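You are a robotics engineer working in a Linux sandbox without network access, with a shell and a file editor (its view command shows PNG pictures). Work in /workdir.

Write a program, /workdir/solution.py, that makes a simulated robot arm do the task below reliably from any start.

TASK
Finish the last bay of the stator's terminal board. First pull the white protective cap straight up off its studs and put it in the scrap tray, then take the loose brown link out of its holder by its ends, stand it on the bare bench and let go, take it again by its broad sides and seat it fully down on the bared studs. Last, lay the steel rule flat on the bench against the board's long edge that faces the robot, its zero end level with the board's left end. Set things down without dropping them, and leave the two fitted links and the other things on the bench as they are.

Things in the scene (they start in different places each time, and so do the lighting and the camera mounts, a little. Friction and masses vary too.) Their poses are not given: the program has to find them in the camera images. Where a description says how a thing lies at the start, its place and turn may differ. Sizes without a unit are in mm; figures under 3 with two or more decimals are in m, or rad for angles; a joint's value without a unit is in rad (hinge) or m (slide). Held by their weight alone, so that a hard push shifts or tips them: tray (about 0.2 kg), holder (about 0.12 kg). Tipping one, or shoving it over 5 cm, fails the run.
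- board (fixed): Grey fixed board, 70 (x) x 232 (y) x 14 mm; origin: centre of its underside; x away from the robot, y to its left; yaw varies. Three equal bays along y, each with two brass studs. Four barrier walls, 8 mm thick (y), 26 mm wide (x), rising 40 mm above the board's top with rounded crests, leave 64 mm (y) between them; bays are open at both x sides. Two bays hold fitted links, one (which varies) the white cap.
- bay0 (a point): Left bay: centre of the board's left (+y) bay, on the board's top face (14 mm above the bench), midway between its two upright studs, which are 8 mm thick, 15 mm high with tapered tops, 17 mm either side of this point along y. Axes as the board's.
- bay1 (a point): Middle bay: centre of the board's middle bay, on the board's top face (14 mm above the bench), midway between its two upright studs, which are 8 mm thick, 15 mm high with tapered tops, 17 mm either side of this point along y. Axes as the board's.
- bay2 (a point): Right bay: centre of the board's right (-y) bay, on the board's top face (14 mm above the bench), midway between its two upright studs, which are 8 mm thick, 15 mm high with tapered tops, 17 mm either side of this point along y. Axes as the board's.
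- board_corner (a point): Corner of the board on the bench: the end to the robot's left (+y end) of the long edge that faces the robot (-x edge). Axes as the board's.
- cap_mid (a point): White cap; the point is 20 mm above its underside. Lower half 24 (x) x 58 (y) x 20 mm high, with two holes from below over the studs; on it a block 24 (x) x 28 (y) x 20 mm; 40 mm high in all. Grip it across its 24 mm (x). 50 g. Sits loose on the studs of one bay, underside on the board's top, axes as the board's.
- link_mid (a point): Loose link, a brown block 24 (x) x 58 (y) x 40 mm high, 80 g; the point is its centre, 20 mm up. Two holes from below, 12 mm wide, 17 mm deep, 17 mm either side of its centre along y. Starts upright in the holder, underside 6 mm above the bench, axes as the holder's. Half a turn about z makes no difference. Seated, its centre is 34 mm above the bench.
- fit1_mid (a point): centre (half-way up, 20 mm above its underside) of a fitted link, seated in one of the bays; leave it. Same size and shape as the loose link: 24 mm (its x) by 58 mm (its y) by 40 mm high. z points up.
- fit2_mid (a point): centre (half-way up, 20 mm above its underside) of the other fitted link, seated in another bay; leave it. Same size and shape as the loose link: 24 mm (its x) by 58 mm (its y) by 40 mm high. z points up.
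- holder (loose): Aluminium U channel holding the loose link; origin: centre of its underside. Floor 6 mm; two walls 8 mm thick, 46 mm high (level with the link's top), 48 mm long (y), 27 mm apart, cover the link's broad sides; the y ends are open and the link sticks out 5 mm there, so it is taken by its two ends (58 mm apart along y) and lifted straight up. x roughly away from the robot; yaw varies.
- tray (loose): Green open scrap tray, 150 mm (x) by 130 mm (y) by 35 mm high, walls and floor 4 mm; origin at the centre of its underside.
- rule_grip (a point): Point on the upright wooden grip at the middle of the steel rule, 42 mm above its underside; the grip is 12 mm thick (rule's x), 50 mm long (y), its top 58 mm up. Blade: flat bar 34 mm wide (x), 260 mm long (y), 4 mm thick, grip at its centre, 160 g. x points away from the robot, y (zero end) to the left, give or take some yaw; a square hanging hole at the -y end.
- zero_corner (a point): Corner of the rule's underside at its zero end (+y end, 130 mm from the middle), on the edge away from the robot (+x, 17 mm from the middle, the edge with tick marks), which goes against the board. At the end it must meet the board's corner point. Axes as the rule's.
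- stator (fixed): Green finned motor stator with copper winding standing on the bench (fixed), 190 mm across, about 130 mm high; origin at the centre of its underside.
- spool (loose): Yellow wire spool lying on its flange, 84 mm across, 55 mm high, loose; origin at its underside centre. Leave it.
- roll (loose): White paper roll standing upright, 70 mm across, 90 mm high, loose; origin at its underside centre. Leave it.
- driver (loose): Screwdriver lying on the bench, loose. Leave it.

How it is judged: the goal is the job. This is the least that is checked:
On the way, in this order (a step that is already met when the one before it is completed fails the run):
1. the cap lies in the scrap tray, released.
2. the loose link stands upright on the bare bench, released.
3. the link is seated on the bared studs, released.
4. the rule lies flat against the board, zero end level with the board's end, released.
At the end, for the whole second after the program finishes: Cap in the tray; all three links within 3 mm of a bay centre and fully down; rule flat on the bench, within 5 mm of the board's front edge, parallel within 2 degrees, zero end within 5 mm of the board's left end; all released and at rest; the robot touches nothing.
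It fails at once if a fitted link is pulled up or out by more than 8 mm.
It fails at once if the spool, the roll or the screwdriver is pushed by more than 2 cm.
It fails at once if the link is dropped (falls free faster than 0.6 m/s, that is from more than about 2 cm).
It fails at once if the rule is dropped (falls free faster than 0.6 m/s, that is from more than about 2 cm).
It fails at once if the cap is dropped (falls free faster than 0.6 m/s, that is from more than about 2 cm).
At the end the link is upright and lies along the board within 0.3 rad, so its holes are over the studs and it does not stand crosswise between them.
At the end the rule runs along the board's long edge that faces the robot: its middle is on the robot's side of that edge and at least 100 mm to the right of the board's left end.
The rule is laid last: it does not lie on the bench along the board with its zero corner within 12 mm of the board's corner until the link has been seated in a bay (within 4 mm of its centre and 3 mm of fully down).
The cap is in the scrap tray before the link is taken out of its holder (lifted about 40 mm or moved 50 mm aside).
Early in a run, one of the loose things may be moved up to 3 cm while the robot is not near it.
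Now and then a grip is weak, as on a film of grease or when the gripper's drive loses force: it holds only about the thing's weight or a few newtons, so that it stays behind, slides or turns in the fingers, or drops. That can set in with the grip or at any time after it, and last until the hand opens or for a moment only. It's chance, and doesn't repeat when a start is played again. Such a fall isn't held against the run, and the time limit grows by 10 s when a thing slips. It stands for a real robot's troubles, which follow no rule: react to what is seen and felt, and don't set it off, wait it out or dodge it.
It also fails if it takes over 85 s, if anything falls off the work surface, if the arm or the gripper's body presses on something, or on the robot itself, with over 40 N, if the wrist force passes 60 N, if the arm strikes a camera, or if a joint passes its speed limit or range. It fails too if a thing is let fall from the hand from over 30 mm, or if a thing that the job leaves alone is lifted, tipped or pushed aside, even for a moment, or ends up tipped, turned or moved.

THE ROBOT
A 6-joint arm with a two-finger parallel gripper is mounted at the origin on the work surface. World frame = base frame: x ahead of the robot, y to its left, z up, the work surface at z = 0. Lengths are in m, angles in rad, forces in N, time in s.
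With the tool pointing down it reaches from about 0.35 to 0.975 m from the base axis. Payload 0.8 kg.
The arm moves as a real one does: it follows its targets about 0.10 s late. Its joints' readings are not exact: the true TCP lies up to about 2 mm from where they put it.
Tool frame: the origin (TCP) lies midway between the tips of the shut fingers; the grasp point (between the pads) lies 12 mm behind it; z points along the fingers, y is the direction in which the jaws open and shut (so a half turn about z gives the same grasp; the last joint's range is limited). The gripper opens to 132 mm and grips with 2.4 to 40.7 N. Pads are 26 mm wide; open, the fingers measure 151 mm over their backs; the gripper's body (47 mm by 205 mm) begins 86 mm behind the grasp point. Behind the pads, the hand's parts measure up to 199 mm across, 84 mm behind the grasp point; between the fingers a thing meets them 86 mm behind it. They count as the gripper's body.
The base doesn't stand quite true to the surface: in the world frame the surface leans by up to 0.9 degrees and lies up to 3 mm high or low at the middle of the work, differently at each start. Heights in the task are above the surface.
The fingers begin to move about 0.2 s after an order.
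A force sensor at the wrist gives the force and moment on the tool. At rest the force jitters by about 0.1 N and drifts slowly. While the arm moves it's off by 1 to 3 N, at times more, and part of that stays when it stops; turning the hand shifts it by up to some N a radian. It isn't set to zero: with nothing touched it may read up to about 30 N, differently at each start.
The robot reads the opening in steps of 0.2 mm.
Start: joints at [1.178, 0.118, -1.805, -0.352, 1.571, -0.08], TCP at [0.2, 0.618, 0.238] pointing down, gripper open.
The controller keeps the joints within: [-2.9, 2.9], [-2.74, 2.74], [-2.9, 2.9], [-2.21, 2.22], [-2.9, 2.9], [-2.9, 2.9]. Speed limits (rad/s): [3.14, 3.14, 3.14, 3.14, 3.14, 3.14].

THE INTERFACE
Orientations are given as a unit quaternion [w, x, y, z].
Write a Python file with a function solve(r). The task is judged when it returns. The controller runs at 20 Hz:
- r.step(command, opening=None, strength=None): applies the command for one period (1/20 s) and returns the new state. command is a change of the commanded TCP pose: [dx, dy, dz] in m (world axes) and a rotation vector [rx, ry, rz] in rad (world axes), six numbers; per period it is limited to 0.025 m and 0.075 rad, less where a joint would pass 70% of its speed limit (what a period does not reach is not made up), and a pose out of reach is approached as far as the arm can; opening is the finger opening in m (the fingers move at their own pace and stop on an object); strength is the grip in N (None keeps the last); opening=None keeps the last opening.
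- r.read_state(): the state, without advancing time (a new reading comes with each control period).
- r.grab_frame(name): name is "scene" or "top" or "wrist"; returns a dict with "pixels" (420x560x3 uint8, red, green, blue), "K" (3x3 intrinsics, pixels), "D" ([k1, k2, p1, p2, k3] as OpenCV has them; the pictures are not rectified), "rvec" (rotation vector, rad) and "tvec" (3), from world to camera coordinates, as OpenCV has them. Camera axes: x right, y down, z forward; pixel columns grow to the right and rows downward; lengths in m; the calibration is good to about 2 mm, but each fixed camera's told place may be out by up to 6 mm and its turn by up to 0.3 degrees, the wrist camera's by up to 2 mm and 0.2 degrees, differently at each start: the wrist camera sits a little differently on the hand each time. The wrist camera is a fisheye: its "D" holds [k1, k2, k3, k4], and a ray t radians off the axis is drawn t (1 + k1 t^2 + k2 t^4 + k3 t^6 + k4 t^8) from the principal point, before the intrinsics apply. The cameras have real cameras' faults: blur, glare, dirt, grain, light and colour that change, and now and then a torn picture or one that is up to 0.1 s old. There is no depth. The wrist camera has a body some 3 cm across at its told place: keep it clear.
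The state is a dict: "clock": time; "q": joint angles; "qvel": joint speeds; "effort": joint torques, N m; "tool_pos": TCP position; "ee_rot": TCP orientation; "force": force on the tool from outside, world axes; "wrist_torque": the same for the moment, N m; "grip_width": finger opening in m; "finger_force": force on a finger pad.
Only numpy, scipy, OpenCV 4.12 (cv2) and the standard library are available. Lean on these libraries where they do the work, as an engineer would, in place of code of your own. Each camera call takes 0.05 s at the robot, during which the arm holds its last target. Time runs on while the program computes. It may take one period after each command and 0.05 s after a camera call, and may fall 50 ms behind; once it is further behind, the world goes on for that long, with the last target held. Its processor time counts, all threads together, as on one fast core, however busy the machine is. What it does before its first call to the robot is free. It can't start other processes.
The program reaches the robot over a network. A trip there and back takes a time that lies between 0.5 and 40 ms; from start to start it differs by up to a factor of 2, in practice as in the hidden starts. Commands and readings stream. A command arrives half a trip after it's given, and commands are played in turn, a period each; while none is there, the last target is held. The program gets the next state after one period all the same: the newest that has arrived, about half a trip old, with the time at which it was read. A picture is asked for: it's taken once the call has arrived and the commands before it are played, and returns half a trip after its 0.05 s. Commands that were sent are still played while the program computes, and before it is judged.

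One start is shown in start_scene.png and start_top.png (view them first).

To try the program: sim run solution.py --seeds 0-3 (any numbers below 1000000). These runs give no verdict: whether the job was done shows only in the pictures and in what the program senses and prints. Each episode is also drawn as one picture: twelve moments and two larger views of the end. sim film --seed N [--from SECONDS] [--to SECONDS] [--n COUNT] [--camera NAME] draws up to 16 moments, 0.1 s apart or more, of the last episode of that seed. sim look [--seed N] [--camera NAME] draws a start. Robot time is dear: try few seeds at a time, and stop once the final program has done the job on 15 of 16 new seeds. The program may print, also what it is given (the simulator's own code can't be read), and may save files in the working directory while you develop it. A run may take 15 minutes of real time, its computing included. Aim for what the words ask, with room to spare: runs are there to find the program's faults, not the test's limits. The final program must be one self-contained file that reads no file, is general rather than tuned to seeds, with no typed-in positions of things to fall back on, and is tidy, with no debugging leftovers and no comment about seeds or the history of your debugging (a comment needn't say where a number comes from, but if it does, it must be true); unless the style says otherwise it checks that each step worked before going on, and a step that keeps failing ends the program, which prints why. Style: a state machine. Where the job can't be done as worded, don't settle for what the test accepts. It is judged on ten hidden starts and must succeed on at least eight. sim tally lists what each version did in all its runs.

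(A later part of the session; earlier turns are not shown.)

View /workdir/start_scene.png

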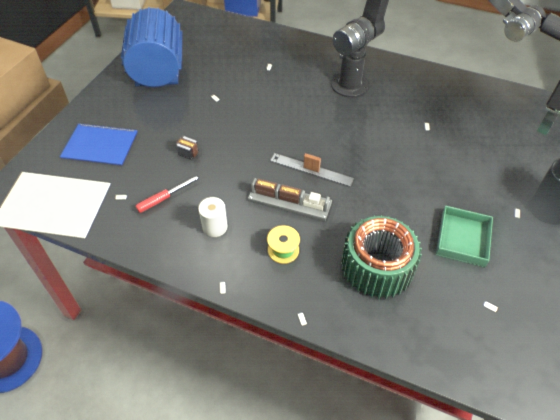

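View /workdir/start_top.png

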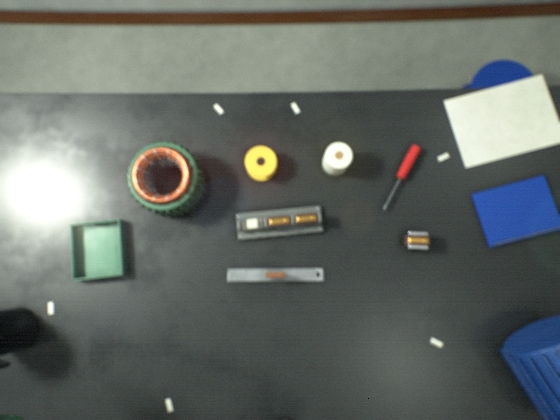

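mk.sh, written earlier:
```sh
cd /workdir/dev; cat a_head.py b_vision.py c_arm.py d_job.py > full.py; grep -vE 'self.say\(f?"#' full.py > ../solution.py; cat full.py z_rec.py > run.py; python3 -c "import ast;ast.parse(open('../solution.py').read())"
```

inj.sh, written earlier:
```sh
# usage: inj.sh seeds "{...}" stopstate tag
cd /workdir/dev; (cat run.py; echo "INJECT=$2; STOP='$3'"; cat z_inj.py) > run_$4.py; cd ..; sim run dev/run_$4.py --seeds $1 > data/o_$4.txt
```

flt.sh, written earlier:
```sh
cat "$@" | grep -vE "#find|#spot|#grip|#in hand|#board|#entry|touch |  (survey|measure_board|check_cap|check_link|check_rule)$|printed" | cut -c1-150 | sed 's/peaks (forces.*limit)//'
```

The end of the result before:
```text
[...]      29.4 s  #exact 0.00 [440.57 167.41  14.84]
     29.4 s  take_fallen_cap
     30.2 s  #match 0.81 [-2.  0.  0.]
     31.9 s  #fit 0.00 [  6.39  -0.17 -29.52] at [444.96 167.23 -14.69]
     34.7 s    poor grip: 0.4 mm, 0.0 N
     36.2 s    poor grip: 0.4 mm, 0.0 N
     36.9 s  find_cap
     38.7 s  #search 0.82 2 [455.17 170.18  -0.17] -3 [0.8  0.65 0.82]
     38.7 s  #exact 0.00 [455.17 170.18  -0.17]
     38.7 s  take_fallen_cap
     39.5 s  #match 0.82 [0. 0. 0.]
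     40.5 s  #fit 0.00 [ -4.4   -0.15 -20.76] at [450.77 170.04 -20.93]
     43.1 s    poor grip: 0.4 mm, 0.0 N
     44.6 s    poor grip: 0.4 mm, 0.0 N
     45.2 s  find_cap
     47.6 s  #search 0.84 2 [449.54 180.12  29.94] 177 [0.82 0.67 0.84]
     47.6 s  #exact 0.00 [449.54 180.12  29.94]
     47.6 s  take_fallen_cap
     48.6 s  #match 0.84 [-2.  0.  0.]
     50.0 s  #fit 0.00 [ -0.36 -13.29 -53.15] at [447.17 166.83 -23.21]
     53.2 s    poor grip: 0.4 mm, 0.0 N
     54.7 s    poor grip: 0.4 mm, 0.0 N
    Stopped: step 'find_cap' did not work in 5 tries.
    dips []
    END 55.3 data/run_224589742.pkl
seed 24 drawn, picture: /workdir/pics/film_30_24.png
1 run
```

```bash
cd /workdir/dev; cat d_job.py; cat mk.sh inj.sh flt.sh
```

```bash
cd /workdir/dev; cat a_head.py b_vision.py
```

```bash
cd /workdir/dev; cat c_arm.py z_rec.py; cat show.py replay.py; sim tally | tail -40
```

```text

# ---------------------------------------------------------------- the job

WORK_CENTRE, WORK_HALF = np.array([0.62, 0.0, 0.0]), (0.30, 0.60)      # searched part of the arm's reach
HIGH = 0.155            # fingertip height that clears everything on the bench
CARRY = 0.075           # height of a carried thing's underside: over all but the stator and the roll
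CAMERA_OFFSET = 0.072   # of the wrist camera along the tool's x
PLAY = 10 * MM          # between each open finger and the thing
QUARTER = np.pi / 2
RESTING = np.array([4 * MM, 4 * MM, 6 * MM, 0.008, 0.008, 0.05])       # slack of a thing on the bench
KNOWN = np.array([2 * MM, 2 * MM, 1 * MM, 0.003, 0.003, 0.005])        # slack of one measured before
MATCHED, FITTED = 0.5, 0.4      # least scores that count as having seen a thing
TRIES = 5
VIEWPOINTS = [(0, 0, 0), (0, 0, 0), (-0.06, 0, 0), (0.06, 0, 0), (0, 0.06, 0)]     # one per try, against glare

# A way to take a thing: its width between the jaws, the tool's yaw relative to it,
# and how far below its top the fingertips go.
Grasp = namedtuple("Grasp", "model width turn depth")


def by_ends(model):
    return Grasp(model, model.size[1], 0.0, min(30 * MM, model.top - 9 * MM))


class Job:
    """The state machine.  A state is a method that does one step, checks it and returns the next state."""

    def __init__(self, robot):
        self.arm = Arm(robot)
        self.grasp = self.in_tool = None    # how the held thing was taken, and its pose in the tool frame
        self.after_loss = None              # the state that follows if it slips out
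        self.last_seen = None               # where to search for it then
        self.stood = False                  # the link has been stood on the bench
        self.lateral = 0.0                  # where the wrist camera sees the middle of the jaws
        self.visits = Counter()
        self.attempt = 1                    # how often the running state has been entered

    def run(self):
        state = self.survey
        while state:
            name = state.__name__
            self.visits[name] += 1
            self.attempt = self.visits[name]
            if self.attempt > TRIES:
                raise Failure(f"step '{name}' did not work in {TRIES} tries")
            self.say(name)
            try:
                state = state()
            except Lost:
                self.say("  it slipped out of the fingers")
                self.last_seen = self.arm.tool @ self.in_tool
                self.arm.release(self.grasp.width + 2 * PLAY)
                state = self.after_loss

    def say(self, text):
        print(f"{self.arm.states[-1]['clock']:5.1f} s  {text}")

    # ------------------------------------------------------------ states: the scene

    def survey(self):
        """Rough places of everything, from the two fixed cameras."""
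        self.arm.opening = 24 * MM + 2 * PLAY
        self.arm.step()
        self.overview = self.arm.overview()
        taken = []

        def find(models, turn, turns, cell):
            best = (-1.0, 0, pose(WORK_CENTRE))
            for view in self.overview:
                found = [view.match(m, WORK_CENTRE, WORK_HALF, np.linspace(-turn, turn, turns), cell, taken)
                         for m in models]
                index = int(np.argmax([f.score for f in found]))
                both = [v.match_near(models[index], found[index].pose, 0.025, 1.5 * turn / turns, 0.6 * cell)
                        for v in self.overview]
                score = np.mean([m.score for m in both])
                if score > best[0]:
                    best = score, index, max(both, key=lambda m: m.score).pose
                if score > 0.7:
                    break
            taken.append((models[best[1]], best[2], 12 * MM))
            self.say(f"#find {best[0]:.2f} {best[2][:2, 3] / MM} {np.degrees(yaw_of(best[2])):.0f}")
            return best[1:]

        _, self.stator = find([STATOR], 0, 1, 8 * MM)
        _, self.tray = find([TRAY], 0.6, 5, 8 * MM)
        _, self.rule = find([RULE], 0.42, 8, 5 * MM)
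        self.bay, self.board = find([board_model(b, cap_boxes, 1) for b in range(3)], 0.45, 7, 5 * MM)
        _, self.holder = find([LINK_IN_HOLDER], 1.2, 9, 4 * MM)
        _, self.spool = find([SPOOL], 0, 1, 6 * MM)
        _, self.roll = find([ROLL], 0, 1, 6 * MM)
        return self.measure_board

    def measure_board(self):
        """The board's exact pose, and which bay holds the cap."""
        self.side = -1 if self.bay == 0 else 1      # keeps the camera over the board at every bay
        view = self.look_at(self.board @ pose((0, BAY_Y[self.bay] / 2, 0)), self.across(self.board))
        found = []
        for model in (board_model(b, cap_boxes) for b in range(3)):
            rough = view.match(model, self.board[:3, 3], (0.03, 0.09), yaw_of(self.board) + np.linspace(-0.1, 0.1, 5), 2 * MM)
            found.append((rough, fit([view], model, fit([view], model, rough.pose, RESTING).pose, RESTING)))
        bay = int(np.argmax([rough.score + exact.score for rough, exact in found]))
        rough, exact = found[bay]
        self.say(f"#board {np.array([(a.score, b.score) for a, b in found]).ravel()} {twist(np.eye(4), exact.pose) / MM}")
        if rough.score < MATCHED or exact.score < FITTED:
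            if self.attempt != 3:
                return self.measure_board
            self.arm.move(hand(kinematics(START_JOINTS)[0][:3, 3], 0))
            return self.survey
        self.board = exact.pose
        if bay != self.bay:
            self.bay = bay
            return self.measure_board
        self.holder = self.on_bench(self.holder, 6 * MM)
        self.link, self.link_grasp = self.holder, by_ends(LINK_IN_HOLDER)
        self.rule = self.on_bench(self.rule)
        return self.pull_cap

    # ------------------------------------------------------------ states: the cap

    def pull_cap(self):
        """Pull the cap straight up off its studs.  The board's pose gives its place."""
        self.after_loss = self.find_cap
        grasp = self.by_sides(CAP, self.seat())
        self.arm.opening = grasp.width + 2 * PLAY
        self.arm.move(self.fingers_at(grasp, self.seat(), -25 * MM), 0.2)
        self.arm.settle(2 * MM)
        return self.scrap_cap if self.grip(grasp, self.seat()) else self.find_cap

    def take_fallen_cap(self):
        return self.scrap_cap if self.take(self.roomiest_grasp(self.cap_model, self.cap), self.cap) else self.find_cap

    def scrap_cap(self):
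        arm = self.arm
        self.carry_to(hand((*self.tray[:2, 3], arm.goal[2, 3]), self.yaw_clear_of_stator(self.tray)))
        tray = arm.picture().match_near(TRAY, self.on_bench(self.tray), 0.05, 0.3, 4 * MM)
        self.say(f"#tray {tray.score:.2f} {twist(self.tray, tray.pose)[:3] / MM}")
        if tray.score < 0.4:        # hidden by the hand or by glare: ask the fixed cameras as well
            tray = max((v.match_near(TRAY, self.on_bench(self.tray), 0.05, 0.3, 4 * MM) for v in arm.overview()),
                       key=lambda m: m.score)
        if tray.score < 0.4:
            return self.scrap_cap
        self.tray = tray.pose
        floor = pose(self.tray[:3, 3] + 4 * MM * UP, self.yaw_clear_of_stator(self.tray) - self.grasp.turn)
        if not self.lower(floor, 8 * MM):
            return self.scrap_cap
        self.cap = self.let_go()
        return self.check_cap

    def check_cap(self):
        model = CAPS_IN_TRAY[CAPS.index(self.grasp.model)]
        cap = self.arm.picture().match_near(model, self.on_bench(self.cap, 4 * MM), 0.02, 0.2, 2 * MM)
        self.say(f"#cap in tray {cap.score:.2f}")
        return self.take_link if cap.score > MATCHED and self.in_tray(cap.pose) else self.find_cap

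    def find_cap(self):
        def at_bay(T):
            return norm(twist(T, self.seat())[:2]) < 14 * MM

        if at_bay(self.last_seen) and self.attempt != 3:
            view = self.look_at(self.seat(), self.across(self.board))
            filled, empty = (view.match_near(board_model(self.bay, filling, 1), self.board, 4 * MM, 0, 1.5 * MM).score
                             for filling in (cap_boxes, None))
            self.say(f"#bay {filled:.2f} {empty:.2f}")
            if filled > empty + 0.04:
                return self.pull_cap
        near_tray = clearance(TRAY, self.tray, self.last_seen[:2, 3]) < 0.06
        index, self.cap = self.search("cap", CAPS + CAPS_IN_TRAY * int(near_tray), [(ROLL, self.roll, 15 * MM)], 0.55)
        self.cap_model = CAPS[index % len(CAPS)]
        if self.in_tray(self.cap):
            return self.take_link
        return self.pull_cap if at_bay(self.cap) else self.take_fallen_cap

    # ------------------------------------------------------------ states: the link

    def take_link(self):
        """Take the link in order to stand it on the bench: out of the holder, or from where it fell."""
        self.after_loss = self.find_link
        self.spot = self.free_spot(to_turn=self.link_grasp.model in (LINK_LYING, LINK_INVERTED))
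        if not self.take(self.link_grasp, self.link):
            return self.find_link
        if self.grasp.model is LINK_IN_HOLDER:
            self.grasp, self.holder = self.grasp._replace(model=LINK), self.last_seen
        return self.stand_link

    def stand_link(self):
        self.carry_to(at_height(self.hand_for(self.spot), self.arm.goal[2, 3]))
        if not self.lower(self.spot, 4 * MM if self.check_hold(self.arm.picture()) else 10 * MM):
            return self.stand_link
        self.link = self.let_go()
        return self.retake_link if self.grasp.model is LINK else self.right_link

    def right_link(self):
        """Give a fallen link a quarter turn: grip its ends with the hand leaning one way, then lean it the other."""
        arm, model = self.arm, self.grasp.model
        lean = 1 if self.strap_faces_camera(arm.picture()) else -1
        tool = (self.link @ pose((lean * 4 * MM, 0, 23 * MM), turn=(0, lean * QUARTER / 2, 0))
                @ hand((0, 0, -12 * MM), 0))
        self.grasp = by_ends(LINK if model is LINK_LYING else LINK_LYING)
        arm.opening = self.grasp.width + 2 * PLAY
        arm.move(shifted(tool, 40 * MM * UP))
        arm.settle(2 * MM)
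        if not self.descend_and_shut(tool):
            return self.find_link
        turned = self.link @ pose((-lean * model.size[0] / 2, 0, model.top / 2), turn=(0, lean * QUARTER, 0))
        self.in_tool = inv(arm.tool) @ turned
        arm.rise(arm.goal[2, 3] + 25 * MM)
        arm.move(self.hand_for(shifted(self.link, 25 * MM * UP)))
        arm.settle()
        if not self.lower(self.link, 4 * MM):
            raise Failure("the link cannot be set down after turning it")
        self.link = self.let_go()
        arm.move(hand(self.link[:3, 3] + 0.08 * UP, yaw_of(self.link)))
        return self.retake_link if self.grasp.model is LINK else self.right_link

    def retake_link(self):
        self.stood = True
        return self.seat_link if self.take(self.by_sides(LINK, self.seat()), self.link) else self.find_link

    def seat_link(self):
        arm = self.arm
        self.carry_to(self.hand_for(at_height(self.seat(), self.board[2, 3] + CARRY)))
        view = arm.picture()
        if not self.check_hold(view):
            return self.stand_link
        self.remeasure_board(view, board_model(self.bay))
        seated = self.hand_for(self.seat())
        arm.move(shifted(seated, 46 * MM * UP), 0.08)
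        arm.settle(1.5 * MM)
        if arm.descend(shifted(seated, 19 * MM * UP), 0.06):
            arm.settle(0.8 * MM)
            self.say(f"#entry {twist(seated, arm.tool)[:3] / MM}")
            arm.touch(-UP, 25 * MM, limit=2.5)
            if arm.tool[2, 3] - seated[2, 3] > 2 * MM:      # rubbing on a stud: let its taper guide the link
                arm.touch(-UP, arm.tool[2, 3] - seated[2, 3] + 4 * MM, limit=6.0)
        self.say(f"#seated {twist(seated, arm.tool)[:3] / MM}")
        if arm.tool[2, 3] - seated[2, 3] > 5 * MM:
            self.say("  the link stopped short of its seat")
            arm.rise(seated[2, 3] + CARRY - 14 * MM, 0.08)
            return self.seat_link if self.attempt % 2 else self.stand_link
        self.ease_off()
        self.say(f"#eased {twist(seated, arm.tool)[:3] / MM}")
        self.let_go()
        return self.check_link

    def check_link(self):
        """Seen at a slant, a link that rests on the studs' tops shows about 7 mm out of place."""
        view = self.arm.picture()
        link = fit([view], LINK, self.seat(), RESTING * (1, 1, 0.1, 1, 1, 1))
        if link.score < FITTED:
            link = view.match_near(LINK, self.seat(), 12 * MM, 0, 1 * MM)
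        self.say(f"#link {link.score:.2f}")
        self.say(f"  the link is {norm(twist(self.seat(), link.pose)[:2]) / MM:.1f} mm from the bay's centre")
        return self.take_rule if link.score > FITTED and self.is_seated(link.pose) else self.find_link

    def find_link(self):
        models = [LINK, LINK_LYING, LINK_INVERTED]
        grip = (Model(RULE.boxes[1:], 0), self.rule, 10 * MM)
        index, self.link = self.search("link", models, self.fitted_links() + [grip], 0.7)
        self.link_grasp = by_ends(models[index])
        if models[index] is not LINK:
            return self.take_link
        if self.stood and self.is_seated(self.link, 7 * MM):
            return self.take_rule
        on_bench = abs(twist(self.on_bench(self.link), self.link)[2]) < 10 * MM
        if self.stood and on_bench and self.finger_room(self.by_sides(LINK, self.seat()), self.link) > 3 * MM:
            return self.retake_link
        self.link_grasp = self.roomiest_grasp(LINK, self.link)
        return self.take_link

    # ------------------------------------------------------------ states: the rule

    def take_rule(self):
        self.after_loss = self.find_rule
        grasp = self.by_sides(RULE, self.rule, self.rule_goal(0))
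        return self.lay_rule if self.take(grasp, self.rule) else self.find_rule

    def lay_rule(self):
        """Set the rule down just short of the board, then slide it up against the edge."""
        arm = self.arm
        self.carry_to(at_height(self.hand_for(self.rule_goal(12 * MM)), arm.goal[2, 3]))
        view = arm.picture()
        firm = self.check_hold(view)
        self.remeasure_board(view, board_model(self.bay, link_boxes))
        if not self.lower(self.rule_goal(5 * MM), 4 * MM if firm else 10 * MM):
            return self.lay_rule
        arm.touch(self.board[:3, 0], 8 * MM, limit=2.5, speed=0.012)
        self.rule = self.let_go()
        return self.check_rule

    def check_rule(self):
        view = self.look_at(self.rule_goal(0), self.across(self.board))
        board = board_model(self.bay, link_boxes)
        self.remeasure_board(view, board)
        view.covers.append((board, self.board))
        rule = fit([view], RULE, view.match_near(RULE, self.on_bench(self.rule), 0.02, 0.06, 2 * MM).pose, RESTING)
        if rule.score < FITTED:
< truncated lines 297-357 >
...m, where, apply(tool, outline)[:, :2], tool[2, 3] - 3 * MM).min() for m, where in others)

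    def roomiest_grasp(self, model, T):
        """By the ends, which suits a leaning thing too, unless the sides give the fingers more room."""
        return max(by_ends(model), self.by_sides(model, T), key=lambda g: min(self.finger_room(g, T), 4 * MM))

    def yaw_clear_of_stator(self, T):
        now = yaw_of(self.arm.goal)
        for yaw in sorted(np.linspace(-1.5, 1.5, 13), key=lambda y: abs(y - now)):
            if self.body_clears_stator(hand(T[:3, 3], yaw)):
                return yaw
        raise Failure("there is no room for the gripper beside the stator")

    def free_spot(self, to_turn):
        """A place on the bare bench on the way from the link to its bay, with room for the fingers.

        To turn a fallen link there, the hand needs more room, and leans along the circle round the base.
        """
        cell = 6 * MM
        masks, (grid, _) = zip(*(clutter(v, WORK_CENTRE[:2], (0.55, 0.7), cell) for v in self.overview))
        room = cv2.distanceTransform(np.uint8(~np.any(masks, axis=0)), cv2.DIST_L2, 5) * cell
        for model, T, margin in ((STATOR, self.stator, 0.05), (TRAY, self.tray, 0), (RULE, self.rule, 0),
                                 (board_model(0), self.board, 0), (HOLDER, self.holder, 0)):
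            room = np.minimum(room, clearance(model, T, grid) - margin)
        radius = norm(grid, axis=2)
        cost = norm(grid - self.link[:2, 3], axis=2) + norm(grid - self.seat()[:2, 3], axis=2)
        cost += 20 * np.maximum((0.12 if to_turn else 0.09) - room, 0)
        cost += 5 * np.maximum(grid[..., 0] - self.board[0, 3], 0)
        for lean in (-0.17, 0.17) if to_turn else ():
            wrist = (grid + lean * grid[..., ::-1] * (-1, 1) / radius[..., None] - grid[0, 0]) / cell
            there = cv2.remap(np.float32(room), np.float32(wrist[..., ::-1]), None, cv2.INTER_NEAREST)
            cost += 10 * np.maximum(0.05 - there, 0)
        cost[(radius < 0.45) | (grid[..., 0] < 0.3)] = np.inf
        best = np.unravel_index(np.argmin(cost), cost.shape)
        self.say(f"#spot {grid[best]} {room[best]:.3f}")
        if room[best] < 0.06:
            raise Failure("there is no bare bench to stand the link on")
        x, y = grid[best]
        return self.on_bench(pose((x, y, 0), wrap(np.arctan2(y, x) + QUARTER, np.pi) if to_turn else yaw_of(self.board)))

    # ------------------------------------------------------------ looking

    def look_at(self, T, yaw):
        """Bring the wrist camera above T, with an empty hand, and take a picture."""
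        arm = self.arm
        over = shifted(hand((*T[:2, 3], HIGH), yaw) @ pose((-CAMERA_OFFSET, 0, 0)), VIEWPOINTS[self.attempt - 1])
        arm.rise(HIGH - 0.01 if norm(twist(arm.goal, over)[:2]) > 0.1 else 0.07)
        arm.move(over)
        return arm.picture()

    def search(self, name, models, avoid, least):
        """Look round where a thing was last seen.  Returns which of the models fits best, and its pose."""
        self.arm.rise(HIGH)
        around = self.on_bench(self.last_seen, 10 * MM)
        for reach in (0.08, 0.18):
            view, results = self.look_at(around, np.clip(yaw_of(self.arm.goal), -1.7, 1.7)), []
            for index, model in enumerate(models):
                yaws = np.linspace(-np.pi, np.pi, 24, endpoint=False)
                rough = view.match(model, around[:3, 3], (reach, reach), yaws, 3 * MM, avoid).pose
                ray = rough[:3, 3] + model.level * UP - view.eye
                for rise in np.array([-10, 5, 20, 35]) * MM:
                    guess = shifted(rough, ray * rise / ray[2])
                    results.append((view.match_near(model, guess, 6 * MM, 0.15, 1.5 * MM), index))
            found, index = max(results, key=lambda result: result[0].score)
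            self.say(f"#search {found.score:.2f} {index} {found.pose[:3, 3] / MM} {np.degrees(yaw_of(found.pose)):.0f} {np.array([r[0].score for r in results]).reshape(-1, 4).max(1)}")
            if found.score > least:
                exact = found
                for _ in range(3):
                    exact = fit([view], models[index], exact.pose, RESTING * (1, 1, 2, 1, 1, 1))
                self.say(f"#exact {exact.score:.2f} {exact.pose[:3, 3] / MM}")
                return index, exact.pose if exact.score > 0.7 else found.pose
        raise Failure(f"the {name} is not to be found lying in a way it could be taken")

    def strap_faces_camera(self, view):
        """Whether the brass strap shows on the +x face of the lying link."""
        def yellowness(heights):
            points = [(20 * MM, y, z * MM) for y in np.linspace(-20 * MM, 20 * MM, 21) for z in heights]
            colours = view.sample(view.project(apply(self.link, points))[None])[0]
            return np.percentile(colours[:, 1] - colours[:, 2], 85)

        self.say(f"#strap {yellowness(range(2, 23, 2)):.1f} {yellowness(range(34, 50, 2)):.1f}")
        return yellowness(range(2, 23, 2)) > yellowness(range(34, 50, 2)) + 12

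    def remeasure_board(self, view, model):
        board = fit([view], model, self.board, KNOWN)
        self.say(f"#board {board.score:.2f} {(inv(self.board) @ board.pose)[:3, 3] / MM} {np.degrees(yaw_of(inv(self.board) @ board.pose)):.2f}")
        if board.score > FITTED:
            self.board = board.pose

    def fit_in_hand(self, view, in_tool, jaws, along, up, pitch):
        """Fit the held thing, given its slack across the jaws, along them, upwards and about their axis."""
        if abs(np.sin(self.grasp.turn)) > 0.5:
            slack = np.array([jaws, along, up, pitch, 0.002, 0.01])
        else:
            slack = np.array([along, jaws, up, 0.002, pitch, 0.01])
        found = fit([view], self.grasp.model, view.tool @ in_tool, slack)
        return Match(found.score, inv(view.tool) @ found.pose)

    def check_hold(self, view):
        """Update where the held thing sits.  False if it is seen to have shifted sideways or turned."""
        def best(downs, pitches, *slack):
            starts = [pose((0, 0, down * MM), turn=(0, pitch, 0)) @ self.in_tool for down in downs for pitch in pitches]
            return max((self.fit_in_hand(view, start, 0.3 * MM, *slack) for start in starts), key=lambda m: m.score)

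        firm = True
        now = best([0], [0], 0.1 * MM, 1 * MM, 0.002)
        self.say(f"#hold {now.score:.2f} {twist(self.in_tool, now.pose) / MM}")
        if now.score < 0.7:
            downs = range(-6, 25, 6)
            slid = best(downs, [0], 0.1 * MM, 5 * MM, 0.002)
            now = max(now, slid, key=lambda m: m.score)
            if now.score < 0.7:
                turned = best(downs, [0, -0.15, 0.15, -0.35, 0.35], 4 * MM, 4 * MM, 0.08)
                change = twist(self.in_tool, turned.pose)
                if turned.score > max(now.score + 0.2, 0.6) and (abs(change[0]) > 3 * MM or abs(change[4]) > 0.07):
                    now, firm = turned, False
            self.say(f"#hold {slid.score:.2f} {now.score:.2f} {twist(self.in_tool, now.pose) / MM}")
        if now.score > FITTED:
            if not firm or norm(twist(self.in_tool, now.pose)[:3]) > 2 * MM:
                self.say(f"  it has {'slid' if firm else 'shifted or turned'} in the fingers")
            self.in_tool = now.pose
        view.covers.append((self.grasp.model, view.tool @ self.in_tool))
        return firm

    # ------------------------------------------------------------ handling

    def hand_for(self, T):
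        """Tool pose that holds the held thing upright at T."""
        return pose(T[:3, 3], yaw_of(T)) @ inv(self.in_tool)

    @staticmethod
    def fingers_at(grasp, T, depth):
        return hand(apply(T, (grasp.model.top - depth) * UP), yaw_of(T) + grasp.turn)

    def take(self, grasp, T):
        """Measure the thing near T from above and at a slant, then grip and lift it.  True if it is held."""
        arm, model = self.arm, grasp.model
        half_turns = np.round((yaw_of(T) + grasp.turn) / np.pi) if abs(yaw_of(T) + grasp.turn) > 2.1 else 0
        if model is CAPS[1]:        # the one shape that half a turn changes
            grasp = grasp._replace(turn=grasp.turn - half_turns * np.pi)
        else:
            T = T @ pose(yaw=half_turns * np.pi)
        self.last_seen, arm.opening = T, grasp.width + 2 * PLAY
        far = self.look_at(T, yaw_of(T) + grasp.turn)
        rough = far.match_near(model, T, 0.045, 0.3, 2 * MM, self.fitted_links())
        self.say(f"#match {rough.score:.2f} {twist(T, rough.pose)[:3] / MM}")
        first = fit([far], model, rough.pose, RESTING * (1, 1, 0.2, 1, 1, 1))
        if max(rough.score, first.score) < MATCHED:
            return False
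        T = self.last_seen = first.pose
        arm.move(self.fingers_at(grasp, T, -28 * MM), 0.2)
        near = arm.picture()
        starts = [T]
        if model is not RULE and (again := near.match_near(model, T, 0.015, 0, 1 * MM)).score > MATCHED:
            starts.insert(0, triangulate([far, near], [T, again.pose], model))
        found = max((fit([far, near], model, start, RESTING) for start in starts), key=lambda m: m.score)
        if len(model.points) and found.score < FITTED:
            found = first
            if found.score < FITTED and self.attempt == 1:
                return False
        self.say(f"#fit {found.score:.2f} {twist(T, found.pose)[:3] / MM} at {found.pose[:3, 3] / MM}")
        if any(clearance(m, where, found.pose[:2, 3]) < margin for m, where, margin in self.fitted_links()):
            return False
        return self.grip(grasp, at_height(found.pose, max(found.pose[2, 3], self.on_bench(T)[2, 3] - 4 * MM)))

    def grip(self, grasp, T):
        """Go down on the thing at T, grip it and lift it straight up.  True if it is held."""
        arm, model = self.arm, grasp.model
        self.grasp, self.last_seen = grasp, T
        if not self.descend_and_shut(self.fingers_at(grasp, T, grasp.depth)):
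            return False
        # The jaws have squared and centred the thing; it has not moved along them or up.
        view = arm.picture()
        x, _, z = apply(inv(view.tool) @ T, model.level * UP)
        self.in_tool = shifted(inv(hand((0, 0, 0), grasp.turn)), (x, self.lateral, z + model.level))
        found = self.fit_in_hand(view, self.in_tool, 3 * MM, 0.3 * MM, 0.3 * MM, 0.002)
        self.say(f"#in hand {found.score:.2f} {self.in_tool[:3, 3] / MM} {found.pose[:3, 3] / MM}")
        if found.score > FITTED:
            self.in_tool, self.lateral = found.pose, found.pose[1, 3]
        arm.rise(max(self.hand_for(self.on_bench(T, CARRY))[2, 3], arm.goal[2, 3] + 15 * MM), 0.09)
        return True

    def descend_and_shut(self, tool):
        """True if the fingers get to the tool pose and shut firmly at the expected width."""
        arm = self.arm
        if not arm.descend(tool, 0.09 if self.attempt == 1 else 0.05):
            self.say("  the fingers met something on the way down")
            return False
        arm.settle(2 * MM)
        least = 15 * MM if self.grasp.model in CAPS else self.grasp.width - 5 * MM      # any hold will do for scrap
        for _ in range(2):
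            force = arm.grip()
            self.say(f"#grip {arm.width / MM:.1f} {force:.1f} {twist(arm.goal, arm.tool)[:3] / MM}")
            if least < arm.width < self.grasp.width + 8 * MM and force > STRENGTH / 2:
                arm.held_width = arm.width
                return True
            self.say(f"  poor grip: {arm.width / MM:.1f} mm, {force:.1f} N")
            arm.release(self.grasp.width + 2 * PLAY)
        return False

    def carry_to(self, tool):
        """Carry the held thing level to the tool pose, round the stator and the roll if they are in the way."""
        start, end = coordinates(self.arm.goal), coordinates(tool)

        def room(*stops):
            """Least gap, along the legs between the stops, between the thing and these two."""
            along = [a + (b - a) * s for a, b in zip(stops, stops[1:]) for s in np.linspace(0, 1, 16)]
            centres = [self.stator[:2, 3], self.roll[:2, 3]]
            return min((clearance(self.grasp.model, from_coordinates(c) @ self.in_tool, centres)
                        - (0.095, 0.05)).min() for c in along)

        wanted = min(0.045, room(start, start) - 8 * MM, room(end, end) - 8 * MM)
        if room(start, end) < wanted:
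            vias = [np.r_[min(start[0], end[0]) - back, start[1] + (end[1] - start[1]) * share, (start + end)[2:] / 2]
                    for back in (0, 0.05, 0.1, 0.16) for share in (0.5, 0.25, 0.75, 0, 1)]
            vias = [via for via in vias if norm(via[:2]) > 0.38] or [end]
            self.say("#detour")
            self.arm.move(from_coordinates(max(vias, key=lambda via: min(room(start, via, end), wanted))), 0.3)
        self.arm.move(tool, 0.3)

    def lower(self, T, doubt):
        """Lower the held thing onto the surface at T, whose height is known to within doubt.

        If it meets something well above that, it is lifted again and the result is False.
        """
        arm, down, height = self.arm, self.hand_for(T), self.arm.goal[2, 3]
        offset = twist(arm.goal, down)
        if norm(offset[:2]) > 10 * MM or norm(offset[3:]) > 0.05:
            arm.move(at_height(down, height), 0.15)
        if arm.descend(shifted(down, (doubt + 3 * MM) * UP), 0.1):
            arm.settle()
            arm.touch(-UP, 2 * doubt + 7 * MM)
        if arm.tool[2, 3] - down[2, 3] > 22 * MM:
            self.say("  it met something on the way down")
            arm.rise(height, 0.1)
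            return False
        self.ease_off()
        return True

    def ease_off(self):
        """Take the pressure off after touching down: it has bent the arm outwards."""
        self.arm.move(at_height(self.arm.goal, self.arm.tool[2, 3] + 0.8 * MM))
        self.arm.settle(1 * MM, patience=12)

    def let_go(self):
        """Open the fingers, lift them clear and return where the thing was left."""
        T = self.arm.tool @ self.in_tool
        self.arm.release(self.grasp.width + 2 * PLAY)
        self.arm.rise(T[2, 3] + self.grasp.model.top + 30 * MM, 0.12)
        self.last_seen = pose(T[:3, 3], yaw_of(T))
        return self.last_seen


def solve(r):
    try:
        Job(r).run()
        print("Done.")
    except Failure as why:
        print(f"Stopped: {why}.")
cd /workdir/dev; cat a_head.py b_vision.py c_arm.py d_job.py > full.py; grep -vE 'self.say\(f?"#' full.py > ../solution.py; cat full.py z_rec.py > run.py; python3 -c "import ast;ast.parse(open('../solution.py').read())"
# usage: inj.sh seeds "{...}" stopstate tag
cd /workdir/dev; (cat run.py; echo "INJECT=$2; STOP='$3'"; cat z_inj.py) > run_$4.py; cd ..; sim run dev/run_$4.py --seeds $1 > data/o_$4.txt
cat "$@" | grep -vE "#find|#spot|#grip|#in hand|#board|#entry|touch |  (survey|measure_board|check_cap|check_link|check_rule)$|printed" | cut -c1-150 | sed 's/peaks (forces.*limit)//'
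```

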